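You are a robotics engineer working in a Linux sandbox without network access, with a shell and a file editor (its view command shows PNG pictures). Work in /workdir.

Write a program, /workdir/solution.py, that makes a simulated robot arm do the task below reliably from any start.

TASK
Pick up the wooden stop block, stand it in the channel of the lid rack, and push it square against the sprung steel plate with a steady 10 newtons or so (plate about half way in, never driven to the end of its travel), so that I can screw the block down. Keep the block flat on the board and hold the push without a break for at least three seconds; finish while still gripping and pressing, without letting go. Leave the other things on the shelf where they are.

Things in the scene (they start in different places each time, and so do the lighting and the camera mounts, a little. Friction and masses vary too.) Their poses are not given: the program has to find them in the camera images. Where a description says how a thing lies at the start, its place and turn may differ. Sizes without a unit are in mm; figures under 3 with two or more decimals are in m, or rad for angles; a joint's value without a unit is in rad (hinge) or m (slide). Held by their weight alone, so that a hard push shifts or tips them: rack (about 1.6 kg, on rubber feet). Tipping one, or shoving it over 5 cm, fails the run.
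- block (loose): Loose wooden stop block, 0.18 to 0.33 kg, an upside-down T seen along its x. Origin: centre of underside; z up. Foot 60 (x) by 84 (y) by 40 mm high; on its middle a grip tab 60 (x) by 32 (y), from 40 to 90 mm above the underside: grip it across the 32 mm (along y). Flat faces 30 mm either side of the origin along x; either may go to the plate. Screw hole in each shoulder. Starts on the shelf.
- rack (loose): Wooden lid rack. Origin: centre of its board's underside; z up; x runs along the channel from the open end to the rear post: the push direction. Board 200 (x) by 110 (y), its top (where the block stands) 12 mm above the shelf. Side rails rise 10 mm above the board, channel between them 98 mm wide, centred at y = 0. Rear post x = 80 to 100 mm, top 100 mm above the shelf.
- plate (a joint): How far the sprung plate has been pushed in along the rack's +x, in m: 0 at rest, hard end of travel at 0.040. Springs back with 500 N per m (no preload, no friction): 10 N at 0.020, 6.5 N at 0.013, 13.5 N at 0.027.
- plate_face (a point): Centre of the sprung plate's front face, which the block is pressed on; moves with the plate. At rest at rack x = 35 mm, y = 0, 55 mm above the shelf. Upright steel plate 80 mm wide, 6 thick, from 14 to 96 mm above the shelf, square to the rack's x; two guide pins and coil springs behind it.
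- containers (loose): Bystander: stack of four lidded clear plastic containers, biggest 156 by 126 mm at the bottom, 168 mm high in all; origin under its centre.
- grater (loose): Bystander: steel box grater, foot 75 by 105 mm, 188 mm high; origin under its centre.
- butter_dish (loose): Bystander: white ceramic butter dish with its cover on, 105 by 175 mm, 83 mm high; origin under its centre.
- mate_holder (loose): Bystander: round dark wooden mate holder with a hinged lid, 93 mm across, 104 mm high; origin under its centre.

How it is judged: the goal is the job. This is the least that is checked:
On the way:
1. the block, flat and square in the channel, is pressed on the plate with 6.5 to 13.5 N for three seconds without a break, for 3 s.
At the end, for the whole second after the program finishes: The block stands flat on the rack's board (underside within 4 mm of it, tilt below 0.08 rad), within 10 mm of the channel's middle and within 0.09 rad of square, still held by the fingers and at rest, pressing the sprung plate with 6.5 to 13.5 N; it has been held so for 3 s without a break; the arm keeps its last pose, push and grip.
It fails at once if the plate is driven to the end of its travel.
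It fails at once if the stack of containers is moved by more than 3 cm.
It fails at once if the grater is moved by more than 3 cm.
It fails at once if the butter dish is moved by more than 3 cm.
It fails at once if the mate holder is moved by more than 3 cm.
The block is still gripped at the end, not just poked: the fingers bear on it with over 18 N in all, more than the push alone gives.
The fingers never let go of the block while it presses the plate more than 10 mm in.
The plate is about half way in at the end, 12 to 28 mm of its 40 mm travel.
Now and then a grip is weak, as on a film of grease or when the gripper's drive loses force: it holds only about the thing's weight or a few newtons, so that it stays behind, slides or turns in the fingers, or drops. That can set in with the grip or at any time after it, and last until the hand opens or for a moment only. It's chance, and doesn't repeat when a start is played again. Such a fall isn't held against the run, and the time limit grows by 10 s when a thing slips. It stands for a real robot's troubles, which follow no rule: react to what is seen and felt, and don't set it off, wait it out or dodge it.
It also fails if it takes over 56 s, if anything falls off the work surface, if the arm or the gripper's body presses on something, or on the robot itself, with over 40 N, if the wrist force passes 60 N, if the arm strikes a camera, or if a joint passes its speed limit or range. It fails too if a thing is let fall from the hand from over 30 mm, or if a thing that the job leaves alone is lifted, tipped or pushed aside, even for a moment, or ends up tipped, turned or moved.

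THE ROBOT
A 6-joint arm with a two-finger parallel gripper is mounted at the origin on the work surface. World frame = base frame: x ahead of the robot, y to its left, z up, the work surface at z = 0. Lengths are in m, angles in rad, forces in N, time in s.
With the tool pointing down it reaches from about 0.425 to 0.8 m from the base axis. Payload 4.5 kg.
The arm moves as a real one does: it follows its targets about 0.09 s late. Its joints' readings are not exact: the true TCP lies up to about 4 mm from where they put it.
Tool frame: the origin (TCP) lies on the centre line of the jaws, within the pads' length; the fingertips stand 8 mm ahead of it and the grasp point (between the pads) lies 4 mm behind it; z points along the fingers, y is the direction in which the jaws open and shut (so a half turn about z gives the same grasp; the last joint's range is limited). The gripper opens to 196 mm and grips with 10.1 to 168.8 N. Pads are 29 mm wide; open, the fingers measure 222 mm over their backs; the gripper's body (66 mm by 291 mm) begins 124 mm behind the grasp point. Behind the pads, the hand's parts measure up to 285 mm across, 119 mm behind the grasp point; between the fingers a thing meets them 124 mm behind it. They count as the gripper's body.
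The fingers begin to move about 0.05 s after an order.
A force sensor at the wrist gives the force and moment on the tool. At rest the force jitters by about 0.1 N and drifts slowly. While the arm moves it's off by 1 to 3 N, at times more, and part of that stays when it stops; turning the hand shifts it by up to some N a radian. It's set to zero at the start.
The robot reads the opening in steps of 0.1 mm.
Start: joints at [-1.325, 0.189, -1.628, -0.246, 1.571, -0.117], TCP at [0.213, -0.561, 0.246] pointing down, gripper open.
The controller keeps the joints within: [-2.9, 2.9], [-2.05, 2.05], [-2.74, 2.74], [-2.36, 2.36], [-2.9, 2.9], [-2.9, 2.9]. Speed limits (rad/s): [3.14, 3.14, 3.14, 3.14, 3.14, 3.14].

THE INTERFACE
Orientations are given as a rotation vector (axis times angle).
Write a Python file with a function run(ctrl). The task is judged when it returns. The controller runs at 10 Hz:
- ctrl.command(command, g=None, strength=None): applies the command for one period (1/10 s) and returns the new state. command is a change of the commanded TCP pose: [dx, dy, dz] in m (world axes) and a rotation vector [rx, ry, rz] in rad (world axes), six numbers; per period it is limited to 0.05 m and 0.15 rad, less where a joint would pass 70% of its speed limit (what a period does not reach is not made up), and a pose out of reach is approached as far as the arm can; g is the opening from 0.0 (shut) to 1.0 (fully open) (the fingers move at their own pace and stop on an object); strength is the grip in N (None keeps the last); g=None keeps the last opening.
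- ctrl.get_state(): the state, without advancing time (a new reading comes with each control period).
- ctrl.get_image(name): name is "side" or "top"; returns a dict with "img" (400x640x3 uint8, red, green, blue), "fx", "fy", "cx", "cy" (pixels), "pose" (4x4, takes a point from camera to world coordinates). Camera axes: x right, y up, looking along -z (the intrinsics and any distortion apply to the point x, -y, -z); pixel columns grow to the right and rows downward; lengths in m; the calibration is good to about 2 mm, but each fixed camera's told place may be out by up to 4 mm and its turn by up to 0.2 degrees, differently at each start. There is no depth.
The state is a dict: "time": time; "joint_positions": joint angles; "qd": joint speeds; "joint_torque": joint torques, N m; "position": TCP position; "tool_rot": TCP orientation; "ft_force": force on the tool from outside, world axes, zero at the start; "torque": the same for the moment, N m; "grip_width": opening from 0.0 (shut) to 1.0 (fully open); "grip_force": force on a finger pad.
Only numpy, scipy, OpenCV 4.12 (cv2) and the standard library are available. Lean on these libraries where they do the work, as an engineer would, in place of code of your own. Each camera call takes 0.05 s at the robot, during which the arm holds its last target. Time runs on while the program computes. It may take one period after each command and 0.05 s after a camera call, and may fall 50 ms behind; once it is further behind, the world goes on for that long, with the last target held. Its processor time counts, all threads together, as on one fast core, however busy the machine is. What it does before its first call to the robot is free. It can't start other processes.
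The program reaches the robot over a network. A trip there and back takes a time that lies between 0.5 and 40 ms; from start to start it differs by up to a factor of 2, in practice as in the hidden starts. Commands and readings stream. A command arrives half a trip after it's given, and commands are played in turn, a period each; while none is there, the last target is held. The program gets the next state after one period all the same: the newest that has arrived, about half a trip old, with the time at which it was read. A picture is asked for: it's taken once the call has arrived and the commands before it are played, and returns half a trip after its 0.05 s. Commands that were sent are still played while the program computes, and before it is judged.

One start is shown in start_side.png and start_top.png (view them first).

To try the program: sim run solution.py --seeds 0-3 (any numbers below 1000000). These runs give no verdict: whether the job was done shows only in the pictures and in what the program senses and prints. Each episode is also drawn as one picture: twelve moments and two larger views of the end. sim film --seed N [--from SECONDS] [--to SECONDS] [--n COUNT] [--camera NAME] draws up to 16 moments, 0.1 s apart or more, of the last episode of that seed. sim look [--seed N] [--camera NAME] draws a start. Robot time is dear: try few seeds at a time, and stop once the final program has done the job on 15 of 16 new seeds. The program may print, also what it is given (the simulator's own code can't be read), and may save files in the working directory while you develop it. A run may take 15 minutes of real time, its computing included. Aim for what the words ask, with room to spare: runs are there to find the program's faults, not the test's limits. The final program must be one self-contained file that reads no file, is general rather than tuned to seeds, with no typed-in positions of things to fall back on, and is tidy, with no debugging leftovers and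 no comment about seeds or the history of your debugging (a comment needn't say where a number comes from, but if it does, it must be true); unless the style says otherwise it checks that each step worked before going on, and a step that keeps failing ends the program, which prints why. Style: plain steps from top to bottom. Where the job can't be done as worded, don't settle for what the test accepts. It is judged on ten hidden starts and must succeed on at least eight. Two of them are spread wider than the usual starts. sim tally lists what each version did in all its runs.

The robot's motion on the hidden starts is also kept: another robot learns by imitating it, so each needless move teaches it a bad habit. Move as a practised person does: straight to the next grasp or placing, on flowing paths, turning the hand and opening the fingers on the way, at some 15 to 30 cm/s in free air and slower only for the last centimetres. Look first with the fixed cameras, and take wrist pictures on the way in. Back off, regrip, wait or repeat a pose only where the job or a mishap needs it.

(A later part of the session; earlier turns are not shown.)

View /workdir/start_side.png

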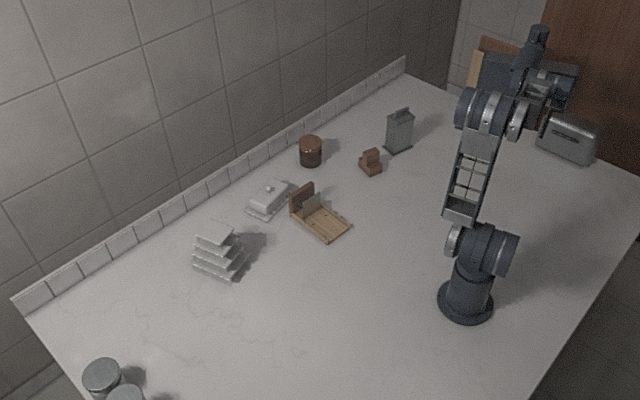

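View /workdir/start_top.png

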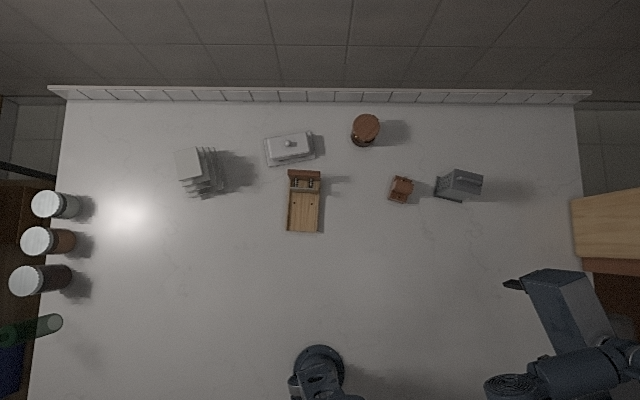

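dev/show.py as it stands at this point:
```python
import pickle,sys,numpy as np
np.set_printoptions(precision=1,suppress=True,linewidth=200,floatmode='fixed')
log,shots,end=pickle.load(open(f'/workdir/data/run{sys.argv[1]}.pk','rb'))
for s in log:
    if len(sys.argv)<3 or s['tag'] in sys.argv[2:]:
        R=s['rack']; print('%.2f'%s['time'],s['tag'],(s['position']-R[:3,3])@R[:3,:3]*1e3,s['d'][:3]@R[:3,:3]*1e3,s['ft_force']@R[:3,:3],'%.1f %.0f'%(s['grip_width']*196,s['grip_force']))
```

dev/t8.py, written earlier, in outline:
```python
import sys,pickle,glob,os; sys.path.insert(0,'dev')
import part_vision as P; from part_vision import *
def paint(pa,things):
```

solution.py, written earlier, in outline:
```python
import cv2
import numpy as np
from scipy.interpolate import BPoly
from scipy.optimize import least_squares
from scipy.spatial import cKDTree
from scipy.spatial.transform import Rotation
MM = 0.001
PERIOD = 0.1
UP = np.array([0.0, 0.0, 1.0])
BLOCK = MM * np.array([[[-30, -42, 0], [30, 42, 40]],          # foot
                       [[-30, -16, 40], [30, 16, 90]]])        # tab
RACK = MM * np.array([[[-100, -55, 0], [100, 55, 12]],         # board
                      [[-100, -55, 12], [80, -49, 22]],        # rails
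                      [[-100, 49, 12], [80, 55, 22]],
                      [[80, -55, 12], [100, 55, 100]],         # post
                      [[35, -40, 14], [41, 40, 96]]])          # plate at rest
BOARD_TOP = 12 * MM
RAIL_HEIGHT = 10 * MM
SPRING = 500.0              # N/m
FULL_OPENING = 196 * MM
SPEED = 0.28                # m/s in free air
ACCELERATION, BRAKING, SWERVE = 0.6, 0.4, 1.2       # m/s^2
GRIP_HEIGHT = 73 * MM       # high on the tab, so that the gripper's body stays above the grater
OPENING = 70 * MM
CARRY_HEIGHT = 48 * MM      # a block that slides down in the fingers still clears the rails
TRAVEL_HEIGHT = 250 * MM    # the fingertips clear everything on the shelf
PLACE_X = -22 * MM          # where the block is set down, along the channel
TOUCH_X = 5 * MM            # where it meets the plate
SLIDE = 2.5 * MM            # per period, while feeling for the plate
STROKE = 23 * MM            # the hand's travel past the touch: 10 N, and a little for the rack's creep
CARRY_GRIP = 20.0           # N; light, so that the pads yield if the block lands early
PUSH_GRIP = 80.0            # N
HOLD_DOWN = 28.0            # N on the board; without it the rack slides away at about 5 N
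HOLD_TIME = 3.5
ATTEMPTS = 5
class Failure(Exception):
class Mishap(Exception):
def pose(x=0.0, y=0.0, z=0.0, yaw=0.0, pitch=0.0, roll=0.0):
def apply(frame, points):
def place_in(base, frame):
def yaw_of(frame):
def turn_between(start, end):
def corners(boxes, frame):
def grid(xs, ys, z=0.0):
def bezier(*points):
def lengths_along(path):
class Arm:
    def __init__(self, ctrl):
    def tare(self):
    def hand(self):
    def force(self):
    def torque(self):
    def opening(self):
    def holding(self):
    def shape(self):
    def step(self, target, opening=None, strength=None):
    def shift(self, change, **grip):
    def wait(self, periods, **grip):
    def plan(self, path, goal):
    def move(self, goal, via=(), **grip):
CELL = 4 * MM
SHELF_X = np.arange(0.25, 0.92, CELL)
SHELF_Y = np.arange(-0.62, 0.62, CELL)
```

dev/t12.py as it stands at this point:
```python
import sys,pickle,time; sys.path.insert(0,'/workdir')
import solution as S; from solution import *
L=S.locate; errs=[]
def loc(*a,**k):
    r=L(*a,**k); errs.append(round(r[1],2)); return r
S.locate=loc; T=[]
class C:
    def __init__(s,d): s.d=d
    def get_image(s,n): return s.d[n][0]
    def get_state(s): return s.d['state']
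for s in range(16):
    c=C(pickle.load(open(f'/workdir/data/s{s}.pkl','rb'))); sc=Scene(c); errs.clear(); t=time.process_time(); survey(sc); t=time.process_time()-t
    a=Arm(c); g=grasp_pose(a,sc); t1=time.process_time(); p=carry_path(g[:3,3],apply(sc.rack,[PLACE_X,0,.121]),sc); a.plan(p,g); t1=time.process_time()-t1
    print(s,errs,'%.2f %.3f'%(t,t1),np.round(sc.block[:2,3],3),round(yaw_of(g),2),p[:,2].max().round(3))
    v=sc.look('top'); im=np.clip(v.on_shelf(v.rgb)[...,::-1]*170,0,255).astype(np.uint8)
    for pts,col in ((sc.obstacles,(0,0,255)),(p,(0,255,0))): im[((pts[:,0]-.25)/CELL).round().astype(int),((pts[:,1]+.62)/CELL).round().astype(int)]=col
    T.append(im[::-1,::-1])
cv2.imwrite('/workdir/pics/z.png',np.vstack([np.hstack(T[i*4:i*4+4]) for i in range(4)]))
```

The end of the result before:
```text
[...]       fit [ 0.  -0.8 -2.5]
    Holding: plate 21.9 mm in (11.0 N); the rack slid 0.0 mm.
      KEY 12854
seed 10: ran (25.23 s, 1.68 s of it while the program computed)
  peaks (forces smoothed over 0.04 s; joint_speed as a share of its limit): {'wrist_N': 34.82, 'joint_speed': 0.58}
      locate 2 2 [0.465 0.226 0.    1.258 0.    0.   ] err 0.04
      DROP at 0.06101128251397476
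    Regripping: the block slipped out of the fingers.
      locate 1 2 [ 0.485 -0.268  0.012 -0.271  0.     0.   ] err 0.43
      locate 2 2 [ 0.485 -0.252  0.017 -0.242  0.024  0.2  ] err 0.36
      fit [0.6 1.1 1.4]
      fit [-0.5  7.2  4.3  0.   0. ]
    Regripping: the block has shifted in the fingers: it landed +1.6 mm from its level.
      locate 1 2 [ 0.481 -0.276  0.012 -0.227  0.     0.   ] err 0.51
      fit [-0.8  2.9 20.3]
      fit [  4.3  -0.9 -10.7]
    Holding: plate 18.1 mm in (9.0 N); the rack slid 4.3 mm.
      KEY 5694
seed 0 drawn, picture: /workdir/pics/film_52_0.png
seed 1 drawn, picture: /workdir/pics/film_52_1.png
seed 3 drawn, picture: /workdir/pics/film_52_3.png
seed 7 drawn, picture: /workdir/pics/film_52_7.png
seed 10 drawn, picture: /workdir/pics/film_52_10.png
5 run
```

```bash
cd /workdir; python3 dev/show.py 7 reseat push let_go| head -42; echo; python3 dev/show.py 3 set_down reseat push let_go | head -60
cat > dev/ends.py <<'E'
import sys,pickle; sys.path.insert(0,'/workdir')
from solution import *
T=[]
for s in sys.argv[1:]:
    log,shots,end=pickle.load(open(f'/workdir/data/run{s}.pk','rb')); v=View(end['side'],np.zeros(3))
    c=v.project(apply(log[-1]['rack'],[0,0,.045])).astype(int)
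    im=cv2.resize(np.clip(v.rgb[c[1]-38:c[1]+38,c[0]-42:c[0]+42,::-1].clip(0)**.8*230,0,255).astype(np.uint8),None,fx=5,fy=5,interpolation=cv2.INTER_CUBIC)
    cv2.putText(im,s,(5,25),0,.8,(0,0,255),2); T.append(im)
while len(T)%4: T.append(T[0]*0)
cv2.imwrite('/workdir/pics/z.png',np.vstack([np.hstack(T[i:i+4]) for i in range(0,len(T),4)]))
E
python3 dev/ends.py 0 1 3 7 10 2 9 13 15 4 5 6
```

View /workdir/pics/z.png

```text
5.92 let_go [-20.9   1.8 123.0] [0.0 0.0 0.0] [-0.4  0.6 -0.1] 44.6 0
6.03 let_go [-20.9   2.0 123.0] [0.0 0.0 0.0] [-0.4  0.3  0.1] 64.7 0
6.12 let_go [-20.9   2.1 123.0] [0.0 0.0 0.0] [-0.5  0.1  0.1] 69.4 0
6.22 let_go [-20.9   2.1 123.0] [0.0 0.0 0.0] [-0.5  0.2  0.1] 69.9 0
13.05 reseat [-22.9  -0.1  86.1] [ 0.0  0.0 -0.8] [-2.2 -0.8  8.1] 35.6 18
13.15 reseat [-22.4   0.2  86.0] [ 0.0  0.0 -0.8] [-3.2 -1.7 13.4] 35.5 19
13.25 reseat [-21.9   0.4  85.9] [0.0 0.0 0.6] [-2.5 -1.9 14.6] 35.5 19
13.35 push [-21.8   0.5  86.0] [ 0.0  0.0 -0.6] [ 1.1  2.6 12.6] 34.3 74
13.45 push [-21.4   0.7  85.9] [ 1.5  0.0 -0.6] [-3.0  0.3 20.5] 34.3 75
13.55 push [-20.0   1.2  85.8] [ 2.5 -0.0 -0.5] [-7.1 -1.8 27.9] 34.3 75
13.65 push [-17.5   1.7  85.8] [ 2.5 -0.0 -0.2] [-8.6 -1.9 30.7] 34.2 75
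13.75 push [-15.1   2.1  85.7] [ 2.5 -0.0 -0.1] [-8.2 -0.7 29.4] 34.2 75
13.85 push [-13.8   0.9  83.9] [ 2.5 -0.0 -0.2] [-3.1 -1.4 14.1] 32.7 76
13.95 let_go [-11.8   1.0  84.0] [0.0 0.0 2.1] [-2.7  0.5  8.6] 32.7 76
14.05 let_go [-12.4   0.6  83.9] [0.0 0.0 0.0] [-0.1 -0.0 -0.0] 34.3 0
14.15 let_go [-12.9  -0.2  83.4] [0.0 0.0 0.0] [-0.6  0.1 -0.3] 51.5 0
14.25 let_go [-12.7  -0.4  83.6] [0.0 0.0 0.0] [-0.5 -0.2 -0.2] 67.2 0
14.35 let_go [-12.3  -0.4  84.0] [0.0 0.0 0.0] [-0.3 -0.2 -0.2] 69.6 0
16.01 reseat [-39.3  -0.3  86.1] [-0.0  0.0 -0.8] [-2.7 -1.0  5.7] 32.0 20
16.11 reseat [-38.8   0.0  86.1] [0.0 0.0 0.0] [-3.5 -1.4 10.2] 32.0 20
16.21 push [-38.6   0.1  86.1] [ 0.0  0.0 -0.6] [-4.0 -1.8 12.6] 31.7 80
16.31 push [-38.0   0.5  86.0] [ 1.5  0.0 -0.6] [-6.2 -3.2 22.1] 31.7 80
16.41 push [-36.5   1.0  86.0] [ 2.5 -0.0 -0.2] [-7.0 -1.6 25.6] 31.7 80
16.51 push [-34.1   1.4  86.0] [ 2.5 -0.0 -0.1] [-6.8 -0.2 26.0] 31.7 80
16.61 push [-31.5   1.5  86.0] [ 2.5 -0.0 -0.1] [-6.7 -0.1 25.6] 31.7 80
16.71 push [-29.0   1.6  86.0] [ 2.5 -0.0 -0.1] [-6.5 -0.0 26.1] 31.7 80
16.81 push [-26.4   1.6  86.0] [ 2.5 -0.0 -0.1] [-6.1 -0.0 26.9] 31.7 80
16.91 push [-23.9   1.7  86.0] [ 2.5 -0.0 -0.1] [-6.8 -0.3 26.7] 31.7 80
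17.01 push [-21.3   1.7  86.0] [ 2.5 -0.0 -0.1] [-6.3 -0.4 26.2] 31.7 80
17.11 push [-18.7   1.7  86.0] [ 2.5 -0.0 -0.1] [-6.4  0.2 25.3] 31.7 80
17.21 push [-16.1   1.8  86.0] [ 2.5 -0.0 -0.1] [-6.2 -0.1 26.8] 31.7 80
17.31 push [-13.5   1.8  86.0] [ 2.5 -0.0 -0.1] [-7.6 -0.4 29.0] 31.7 80
17.41 push [-11.1   2.0  86.0] [ 2.5 -0.0  0.0] [-9.7 -0.9 30.1] 31.7 80
17.51 push [-8.7  2.0 86.0] [ 2.5 -0.0  0.1] [-10.9  -0.9  30.2] 31.7 80
17.61 push [-4.9  2.2 85.9] [13.9  0.0  0.1] [-17.2  -1.7  35.0] 31.7 80
17.71 push [ 4.9  2.3 86.0] [0.0 0.0 0.3] [-14.4  -1.7  33.7] 31.7 80
17.81 push [ 6.6  2.4 86.0] [0.0 0.0 0.2] [-19.2  -1.9  35.5] 31.7 80
17.91 push [ 6.6  2.3 86.0] [0.0 0.0 0.3] [-18.7  -1.1  35.6] 31.7 80

6.08 let_go [-22.1  -0.7 123.0] [0.0 0.0 0.0] [-0.4  0.6 -0.6] 46.3 0
6.18 let_go [-22.1  -0.5 123.0] [0.0 0.0 0.0] [-0.3  0.2 -0.3] 65.5 0
6.28 let_go [-22.1  -0.6 122.9] [0.0 0.0 0.0] [-0.3  0.2 -0.4] 69.5 0
6.38 let_go [-22.1  -0.6 122.9] [0.0 0.0 0.0] [-0.3  0.2 -0.3] 69.9 0
14.73 set_down [-20.7  -0.9 122.4] [ 4.2  0.3 -3.0] [-2.2  0.1 -1.9] 33.9 19
14.83 set_down [-17.6  -0.3 119.0] [ 2.3  0.1 -6.0] [-0.8 -0.6 -1.9] 33.9 19
14.93 set_down [-14.8  -0.0 113.4] [ 1.3  0.1 -7.0] [-0.6 -0.2 -2.2] 33.9 19
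15.03 set_down [-13.3  -0.1 106.6] [ 0.7  0.0 -7.0] [-0.9 -0.6 -3.5] 33.9 19
15.13 set_down [-13.0  -0.3  99.6] [ 0.4  0.0 -4.5] [-0.4  0.2 -3.3] 33.9 19
15.23 set_down [-12.7  -0.4  95.0] [ 0.2  0.0 -3.0] [-1.1 -0.5 -3.3] 33.9 19
15.33 set_down [-11.4  -0.3  93.3] [ 0.1  0.0 -1.9] [-2.4 -1.2  8.2] 33.9 19
15.43 set_down [-10.5  -0.1  92.9] [0.0 0.0 1.6] [-3.1 -1.8  9.7] 33.7 19
15.53 let_go [-10.9  -0.2  93.0] [0.0 0.0 1.6] [0.5 0.7 3.9] 33.7 19
15.63 let_go [-12.0  -0.5  93.0] [0.0 0.0 0.0] [-0.3  0.2  0.0] 36.2 0
15.73 let_go [-12.5  -0.6  92.8] [0.0 0.0 0.0] [ 0.1 -0.2 -0.3] 54.3 0
15.83 let_go [-12.5  -0.7  93.0] [0.0 0.0 0.0] [ 0.2 -0.3 -0.4] 67.9 0
15.93 let_go [-12.4  -0.6  93.3] [0.0 0.0 0.0] [-0.1 -0.3  0.0] 69.8 0
17.45 reseat [-19.7  -0.3  86.1] [ 0.0 -0.0 -0.8] [-2.4 -0.4  7.3] 34.0 20
17.55 reseat [-19.2  -0.1  86.0] [ 0.0  0.0 -0.8] [-4.0 -0.8 12.1] 34.0 20
17.65 reseat [-18.8  -0.0  85.9] [0.0 0.0 0.6] [-3.4 -0.9 12.7] 34.0 20
17.75 push [-19.1  -0.1  85.5] [ 0.0  0.0 -0.6] [-0.9 -1.6  8.1] 33.1 76
17.85 push [-18.8  -0.0  85.4] [ 1.5 -0.0 -0.6] [-4.5 -2.9 17.2] 33.1 76
17.95 push [-17.2   0.5  85.3] [ 2.5  0.0 -0.6] [-5.7 -2.4 20.1] 33.1 76
18.05 push [-14.5   1.0  85.2] [ 2.5  0.0 -0.5] [-6.1 -2.3 20.9] 33.1 76
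18.15 push [-11.8   1.4  85.0] [ 2.5  0.0 -0.5] [-5.5 -2.5 21.9] 33.0 76
18.25 push [-9.2  1.5 84.6] [ 2.5  0.0 -0.4] [-5.6 -2.2 22.4] 32.8 76
18.35 let_go [-7.5  1.7 84.7] [0.0 0.0 3.8] [-2.8  0.6 15.2] 32.8 76
18.45 let_go [-8.9  1.3 85.0] [-2.3  0.4  0.0] [1.4 0.4 2.3] 33.0 76
18.55 let_go [-11.2   0.7  85.0] [-4.4  0.8  0.0] [2.8 0.0 4.1] 33.0 76
18.65 let_go [-15.0   0.8  85.0] [-1.5  0.3  0.0] [1.0 0.2 4.0] 33.0 76
18.75 let_go [-17.0   0.9  84.8] [0.0 0.0 0.0] [-0.9  0.1 -1.1] 35.5 0
18.85 let_go [-17.7   0.8  84.3] [0.0 0.0 0.0] [-0.2  0.1 -0.7] 53.4 0
18.95 let_go [-17.7   0.8  84.5] [0.0 0.0 0.0] [-0.2  0.2 -0.6] 67.7 0
19.05 let_go [-17.6   0.8  84.6] [0.0 0.0 0.0] [-0.2  0.1 -0.6] 69.6 0
19.77 reseat [-14.8  -0.3  86.4] [ 0.0  0.0 -0.8] [-3.3 -1.1  8.8] 31.8 20
19.88 reseat [-14.3  -0.2  86.4] [0.0 0.0 0.2] [-3.0 -0.4 10.0] 31.8 20
19.98 push [-14.3  -0.3  86.3] [ 0.0  0.0 -0.6] [-3.5 -0.6 11.2] 31.7 80
20.07 push [-13.6  -0.1  86.3] [ 1.5 -0.0 -0.6] [-5.0 -0.4 15.3] 31.7 80
20.18 push [-11.6   0.1  86.3] [ 2.5  0.0 -0.6] [-5.9 -0.7 18.5] 31.7 80
20.27 push [-8.8  0.3 86.3] [ 2.5  0.0 -0.4] [-6.1 -0.6 20.1] 31.7 80
20.38 push [-5.9  0.4 86.3] [ 2.5  0.0 -0.4] [-6.6 -0.3 22.4] 31.7 80
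20.48 push [-3.1  0.4 86.3] [ 2.5  0.0 -0.3] [-6.6 -0.5 24.2] 31.7 80
20.57 push [-0.4  0.5 86.3] [ 2.5  0.0 -0.2] [-8.5 -1.0 27.3] 31.7 80
20.68 push [ 2.1  0.6 86.3] [ 2.5  0.0 -0.1] [-10.7  -1.2  29.8] 31.7 80
20.77 push [ 4.6  0.6 86.3] [2.5 0.0 0.0] [-12.4  -1.4  30.8] 31.7 80
20.88 push [ 8.9  0.7 86.2] [13.2 -0.0  0.1] [-17.6  -1.2  34.4] 31.7 80
20.98 push [17.9  0.7 86.2] [0.0 0.0 0.2] [-15.8  -1.2  34.3] 31.7 80
21.07 push [19.3  0.7 86.2] [0.0 0.0 0.2] [-19.8  -1.9  35.5] 31.7 80
21.18 push [19.3  0.7 86.2] [0.0 0.0 0.2] [-17.9  -1.5  33.4] 31.7 80
```

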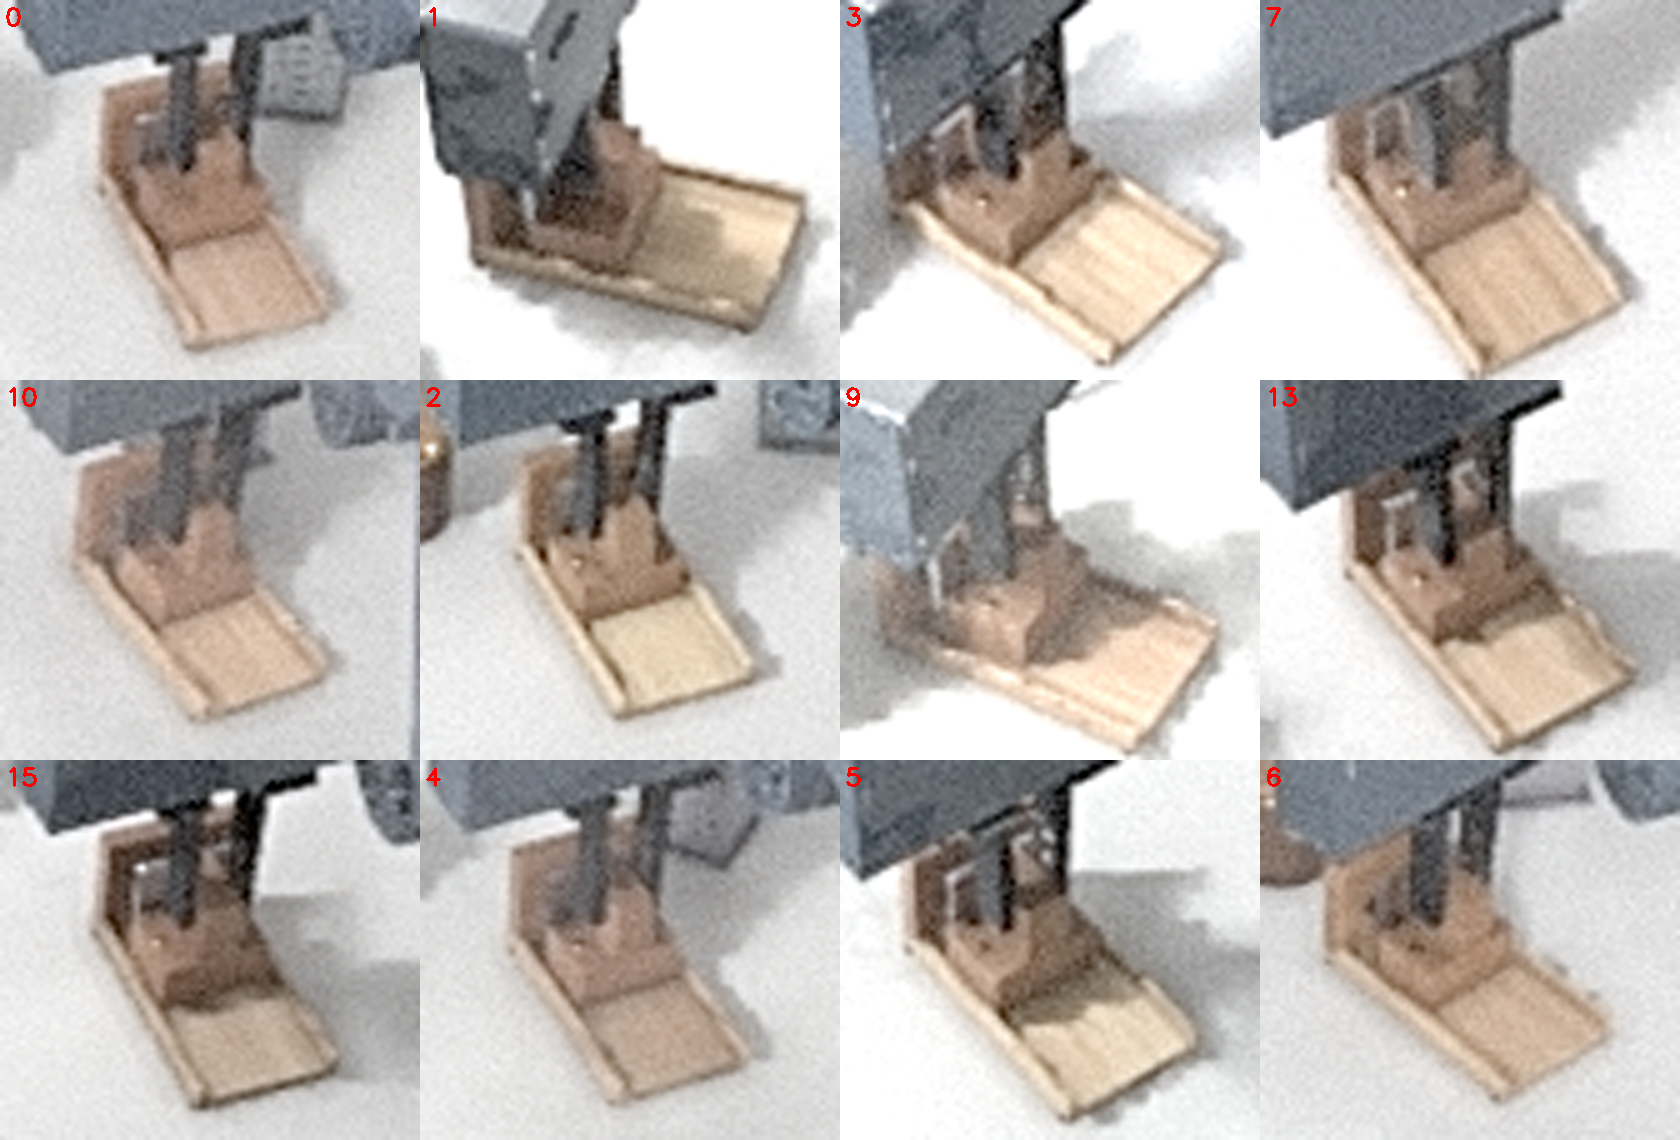

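```bash
cd /workdir; cat > dev/t13.py <<'E'
import sys,pickle; sys.path.insert(0,'/workdir')
import solution as S; from solution import *
np.set_printoptions(precision=1,suppress=True,linewidth=200)
class FA(Arm):
    def __init__(s,st): s.state=st
def cases(seeds):
  for s in seeds:
    log,shots,end=pickle.load(open(f'/workdir/data/run{s}.pk','rb'))
    c=[x for x in shots if x['tag']=='find_block_again']
    if not c: continue
    c=c[-1]; L=[l for l in log if l['time']>c['state']['time']]
    if any(l['tag']=='carry' for l in L): continue
    P=[l for l in L if l['tag']=='push']; R=P[0]['rack']; f0=[l for l in L if l['tag']=='pick'][-1]
    smp=[(apply(np.linalg.inv(R),l['position'])[0],-(l['ft_force']-f0['ft_force'])@R[:3,0],(l['ft_force']-f0['ft_force'])[2]) for l in P[3:-4]]
    truth=apply(np.linalg.inv(c['rack']),f0['position'])[0]+5*MM-plate_contact(smp)+place_in(c['rack'],R)[0]*0
    yield s,c,View(c['shot'],c['corr']['side']),FA(c['state']),truth
if __name__=='__main__':
  T=[]
  for s,c,v,a,truth in cases(sys.argv[1:]):
    R=c['rack']; xs=np.arange(-70,12,2.); B=lambda x,y=0:[(BLOCK,R@pose(x*MM,y*MM,BOARD_TOP))]
    pa=Patch(v,np.vstack([corners(*B(x)[0]) for x in (-70,10)]),[(RACK,R),(a.shape,a.hand)])
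    r=[xs[np.argmin([min(np.square(pa.residual(B(x,y),rough)).sum() for y in ys) for x in xs])]-truth*1e3 for ys in ((0,),(-5,0,5)) for rough in (True,False)]
    b,e=locate([v],BLOCK,[(*apply(R,[x*MM,0,BOARD_TOP]),yaw_of(R)) for x in range(-70,10,5)],[(RACK,R),(a.shape,a.hand)])
    print(s,'truth %.1f'%(truth*1e3),np.array(r),'locate',place_in(R,pose(*b))[:2]*1e3-[truth*1e3,0],'%.2f'%e)
    cc=v.project(apply(R,[-.02,0,.045])).astype(int); T.append(cv2.resize(np.clip(v.rgb[cc[1]-38:cc[1]+38,cc[0]-42:cc[0]+42,::-1].clip(0)**.8*230,0,255).astype(np.uint8),None,fx=5,fy=5,interpolation=cv2.INTER_CUBIC))
  while len(T)%4: T.append(T[0]*0)
  cv2.imwrite('/workdir/pics/z.png',np.vstack([np.hstack(T[i:i+4]) for i in range(0,len(T),4)]))
E
mkdir -p data/keep; cp data/run*.pk data/keep/; OPENBLAS_NUM_THREADS=1 python3 dev/t13.py 0 1 3 7 10 2 9 13 15 5 6
```

View /workdir/pics/z.png

```text
0 truth -26.6 [-9.4 -7.4 -9.4 -7.4] locate [-7.1  1. ] 0.43
1 truth -27.6 [7.6 7.6 3.6 3.6] locate [4.4 4.7] 0.29
3 truth -7.2 [-8.8 -6.8 -8.8 -6.8] locate [-8.  -0.7] 0.39
7 truth -19.0 [-13. -29. -13. -29.] locate [-20.8   7.6] 0.61
10 truth -26.0 [ -6.   0. -12.   0.] locate [-2.8  2.5] 0.51
2 truth -15.8 [ 3.8  1.8 -0.2 -0.2] locate [0.3 5.8] 0.56
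9 truth -24.4 [-1.6 -3.6  0.4 -1.6] locate [-1.2 -8.9] 0.35
13 truth 2.9 [ -6.9 -10.9 -10.9 -10.9] locate [-10.5   7.1] 0.57
15 truth -16.1 [ 0.1 -9.9 -3.9 -9.9] locate [-4.8  0.8] 0.49
5 truth -9.9 [-0.1 -0.1 -0.1  1.9] locate [-1.3  1. ] 0.52
6 truth -15.6 [ 1.6 -0.4  1.6 -0.4] locate [ 1.  -0.7] 0.23
```

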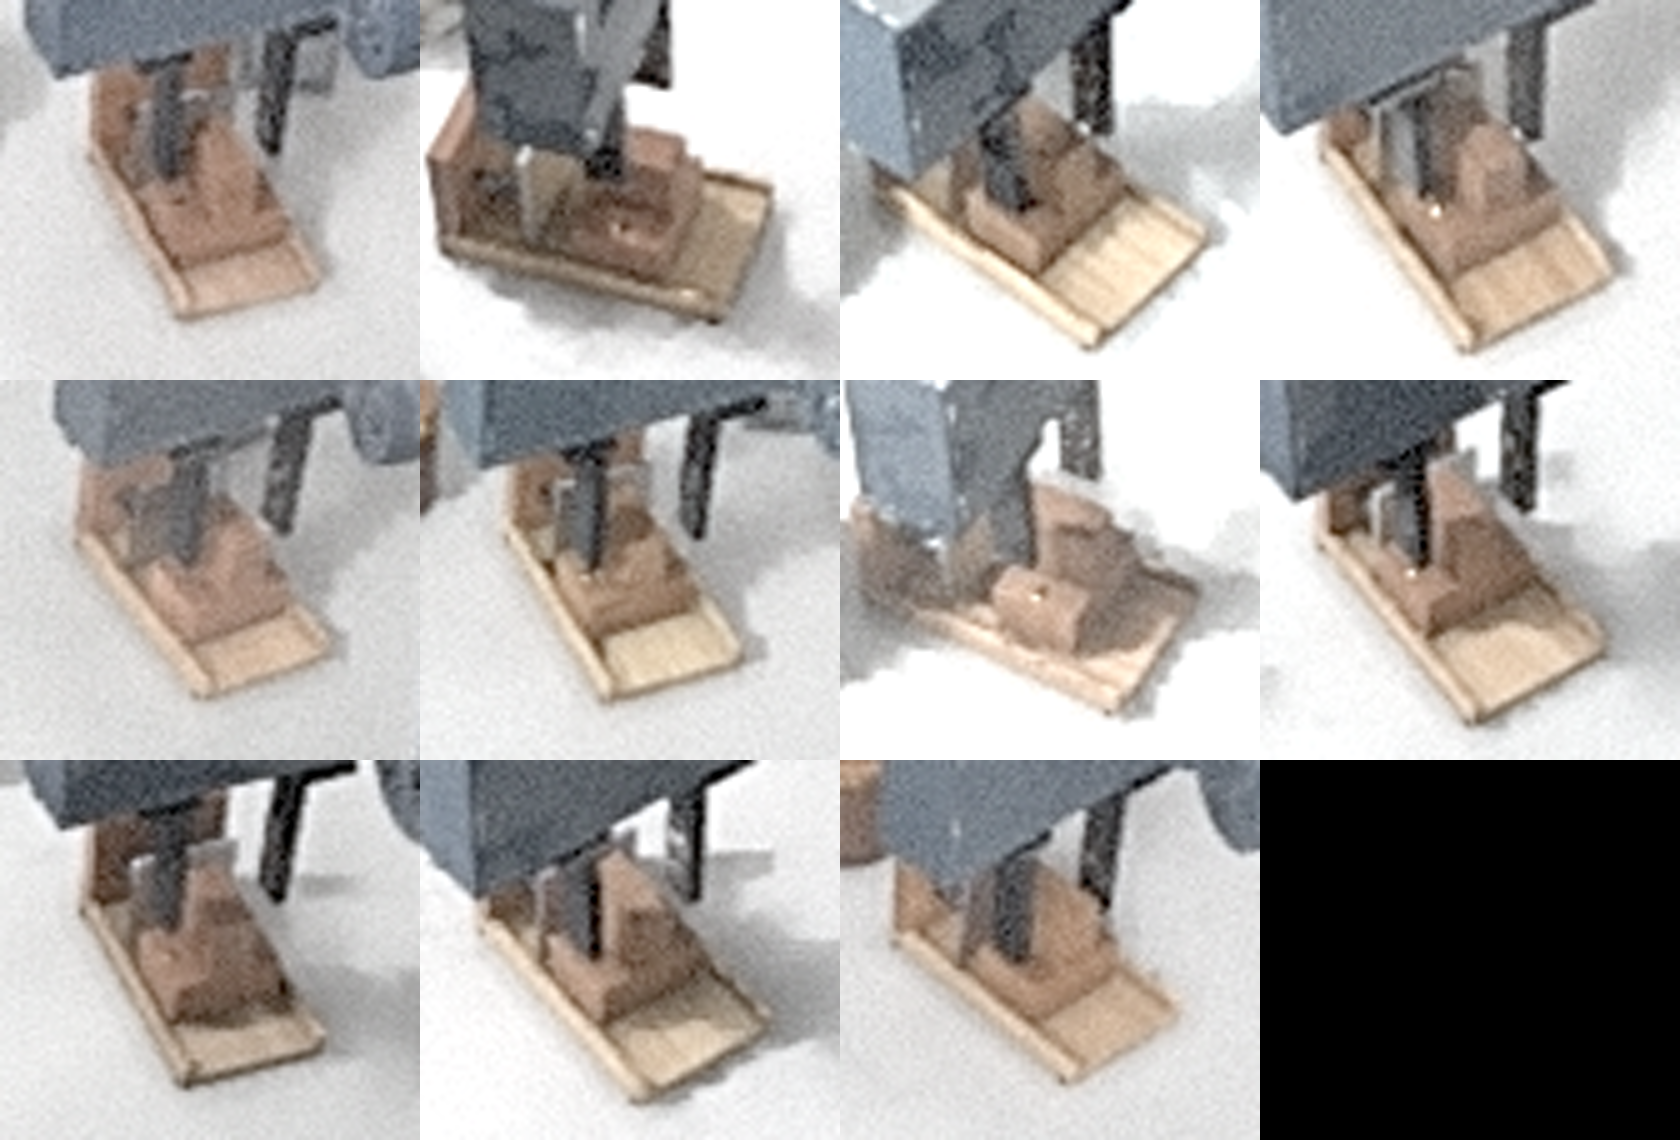

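```bash
cd /workdir; cat > dev/t14.py <<'E'
import sys; sys.path.insert(0,'/workdir/dev')
from t13 import *
import io,contextlib
with contextlib.redirect_stdout(io.StringIO()): import t8
H=[d for d in t8.D if abs(d[2][0])<35]
C=list(cases('0 1 3 7 10 2 9 13 15 5 6'.split()))
init=Patch.__init__
def mk(w,p,k,sh):
    def f(s,view,points,fixed=()):
        init(s,view,points,fixed); g=s.shade/.34; c=s.colour.copy()
        c[:,1]=w*(c[:,1]-k*c[:,0])
        if p: 
            gb=cv2.GaussianBlur(g.reshape(s.size),(0,0),1.5).reshape(-1,1); c=c*(.9/(gb+.15))**p
        s.colour=np.float32(c); s.shade=s.shade*sh
    Patch.__init__=f
class Ct:
    def __init__(s,shot): s.shot=shot
    def get_image(s,n): return s.shot
class HA(Arm):
    def __init__(s,h): s.h=h
    hand=property(lambda s:s.h); opening=.032
for cfg in ((1,0,0,1),(3,0,0,1),(6,0,0,1),(1,1,0,1),(3,1,0,1),(6,1,0,1),(3,1,0,.4),(3,1,0,2),(4,1,.2,1),(3,.5,0,1)):
    mk(*cfg); o=[]
    for s,c,v,a,truth in C:
        R=c['rack']; b,e=locate([v],BLOCK,[(*apply(R,[x*MM,0,BOARD_TOP]),yaw_of(R)) for x in range(-70,10,5)],[(RACK,R),(a.shape,a.hand)])
        o.append([place_in(R,pose(*b))[0]*1e3-truth*1e3,e*10])
    h=[]
    for sh,I,truth in H:
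        v=View(sh['side'],np.zeros(3)); r,_=locate([v],RACK,[np.r_[I['seen'][:3,3],yaw_of(I['seen'])]])
        sc=Scene(Ct(sh['hover'])); sc.rack=I['rack']; sc.correction['side']=I['rack'][:3,3]-r[:3]
        ah=sight_hand(HA(I['hand']),sc,I['zg']); h.append(place_in(sc.rack,I['hand']@pose(ah))[:2]*1e3-truth)
    o=np.array(o);h=np.array(h); print(cfg,o[:,0],'rms %.1f'%np.sqrt((o[:,0]**2).mean()),'err',o[:,1].max().round(1),'| hover y',h[:,1],np.sqrt((h**2).mean(0)))
E
OPENBLAS_NUM_THREADS=1 python3 dev/t14.py
```

```text
(1, 0, 0, 1) [ -7.1   4.4  -8.  -20.8  -2.8   0.3  -1.2 -10.5  -4.8  -1.3   1. ] rms 8.0 err 6.1 | hover y [-0.8  2.3 -2.6 -0.5 -0.2 -0.5  1.1 -0.9] [2.9 1.4]
(3, 0, 0, 1) [ -9.6   3.5  -3.3 -10.9   0.4   1.1   1.1  -0.8  -1.2   0.4   1.4] rms 4.7 err 4.5 | hover y [-0.6  1.  -2.2 -0.2 -0.5 -0.3  1.  -1.5] [2.2 1.1]
(6, 0, 0, 1) [-10.1   2.9  -3.1  -5.1   1.2   1.6   3.3   1.2   0.4   1.2   1.7] rms 3.9 err 4.3 | hover y [-0.4  0.1 -2.2  0.4 -0.8  0.7  1.3 -1.8] [2.  1.2]
(1, 1, 0, 1) [ -1.6   3.7  -2.7 -21.8  -1.8   1.1   3.3  -3.8  -3.4   0.3   1.3] rms 7.0 err 7.0 | hover y [-0.4 -0.3 -2.9 -3.  -0.   0.   0.1 -0.4] [1.9 1.5]
(3, 1, 0, 1) [-1.4  3.3 -2.2 -1.6  0.6  1.9  3.1 -1.7 -0.6  1.8  1.2] rms 1.9 err 4.1 | hover y [ 0.1 -0.2 -2.5 -2.1  0.2  0.4  1.3 -0.9] [1.9 1.3]
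(6, 1, 0, 1) [-0.8  3.2 -1.4 -0.8  1.2  2.7  3.7  1.1  0.5  1.6  1.6] rms 2.0 err 3.2 | hover y [ 0.3 -0.2 -2.6 -0.9  0.6  0.3  1.7 -1.5] [2.4 1.3]
(3, 1, 0, 0.4) [-1.   3.1 -0.8 -1.   0.7  3.7  4.4  0.4 -0.   2.1  2. ] rms 2.2 err 4.1 | hover y [ 0.3  0.7 -2.2 -2.1  0.8  0.   1.  -0.7] [2.5 1.2]
(3, 1, 0, 2) [-1.6  3.5 -2.8 -2.5  0.3  1.6  2.8 -2.3 -3.   1.6  1. ] rms 2.3 err 4.4 | hover y [ 0.2 -0.6 -2.6 -2.2 -0.3  0.4  1.4 -1. ] [1.9 1.4]
(4, 1, 0.2, 1) [-1.6  3.6 -1.9 -1.3  2.1  2.2  1.1 -0.9 -1.4  2.9  1.4] rms 2.0 err 4.5 | hover y [-0.1  1.8 -3.  -2.1 -0.3  0.5  1.2 -0.6] [2.3 1.5]
(3, 0.5, 0, 1) [ -3.4   3.5  -2.7 -10.8   0.3   1.7   2.7  -0.1  -0.7   2.3   1.5] rms 3.9 err 4.3 | hover y [-0.2  0.4 -2.5 -0.9 -0.1 -0.2  1.1 -1. ] [2.  1.1]
```

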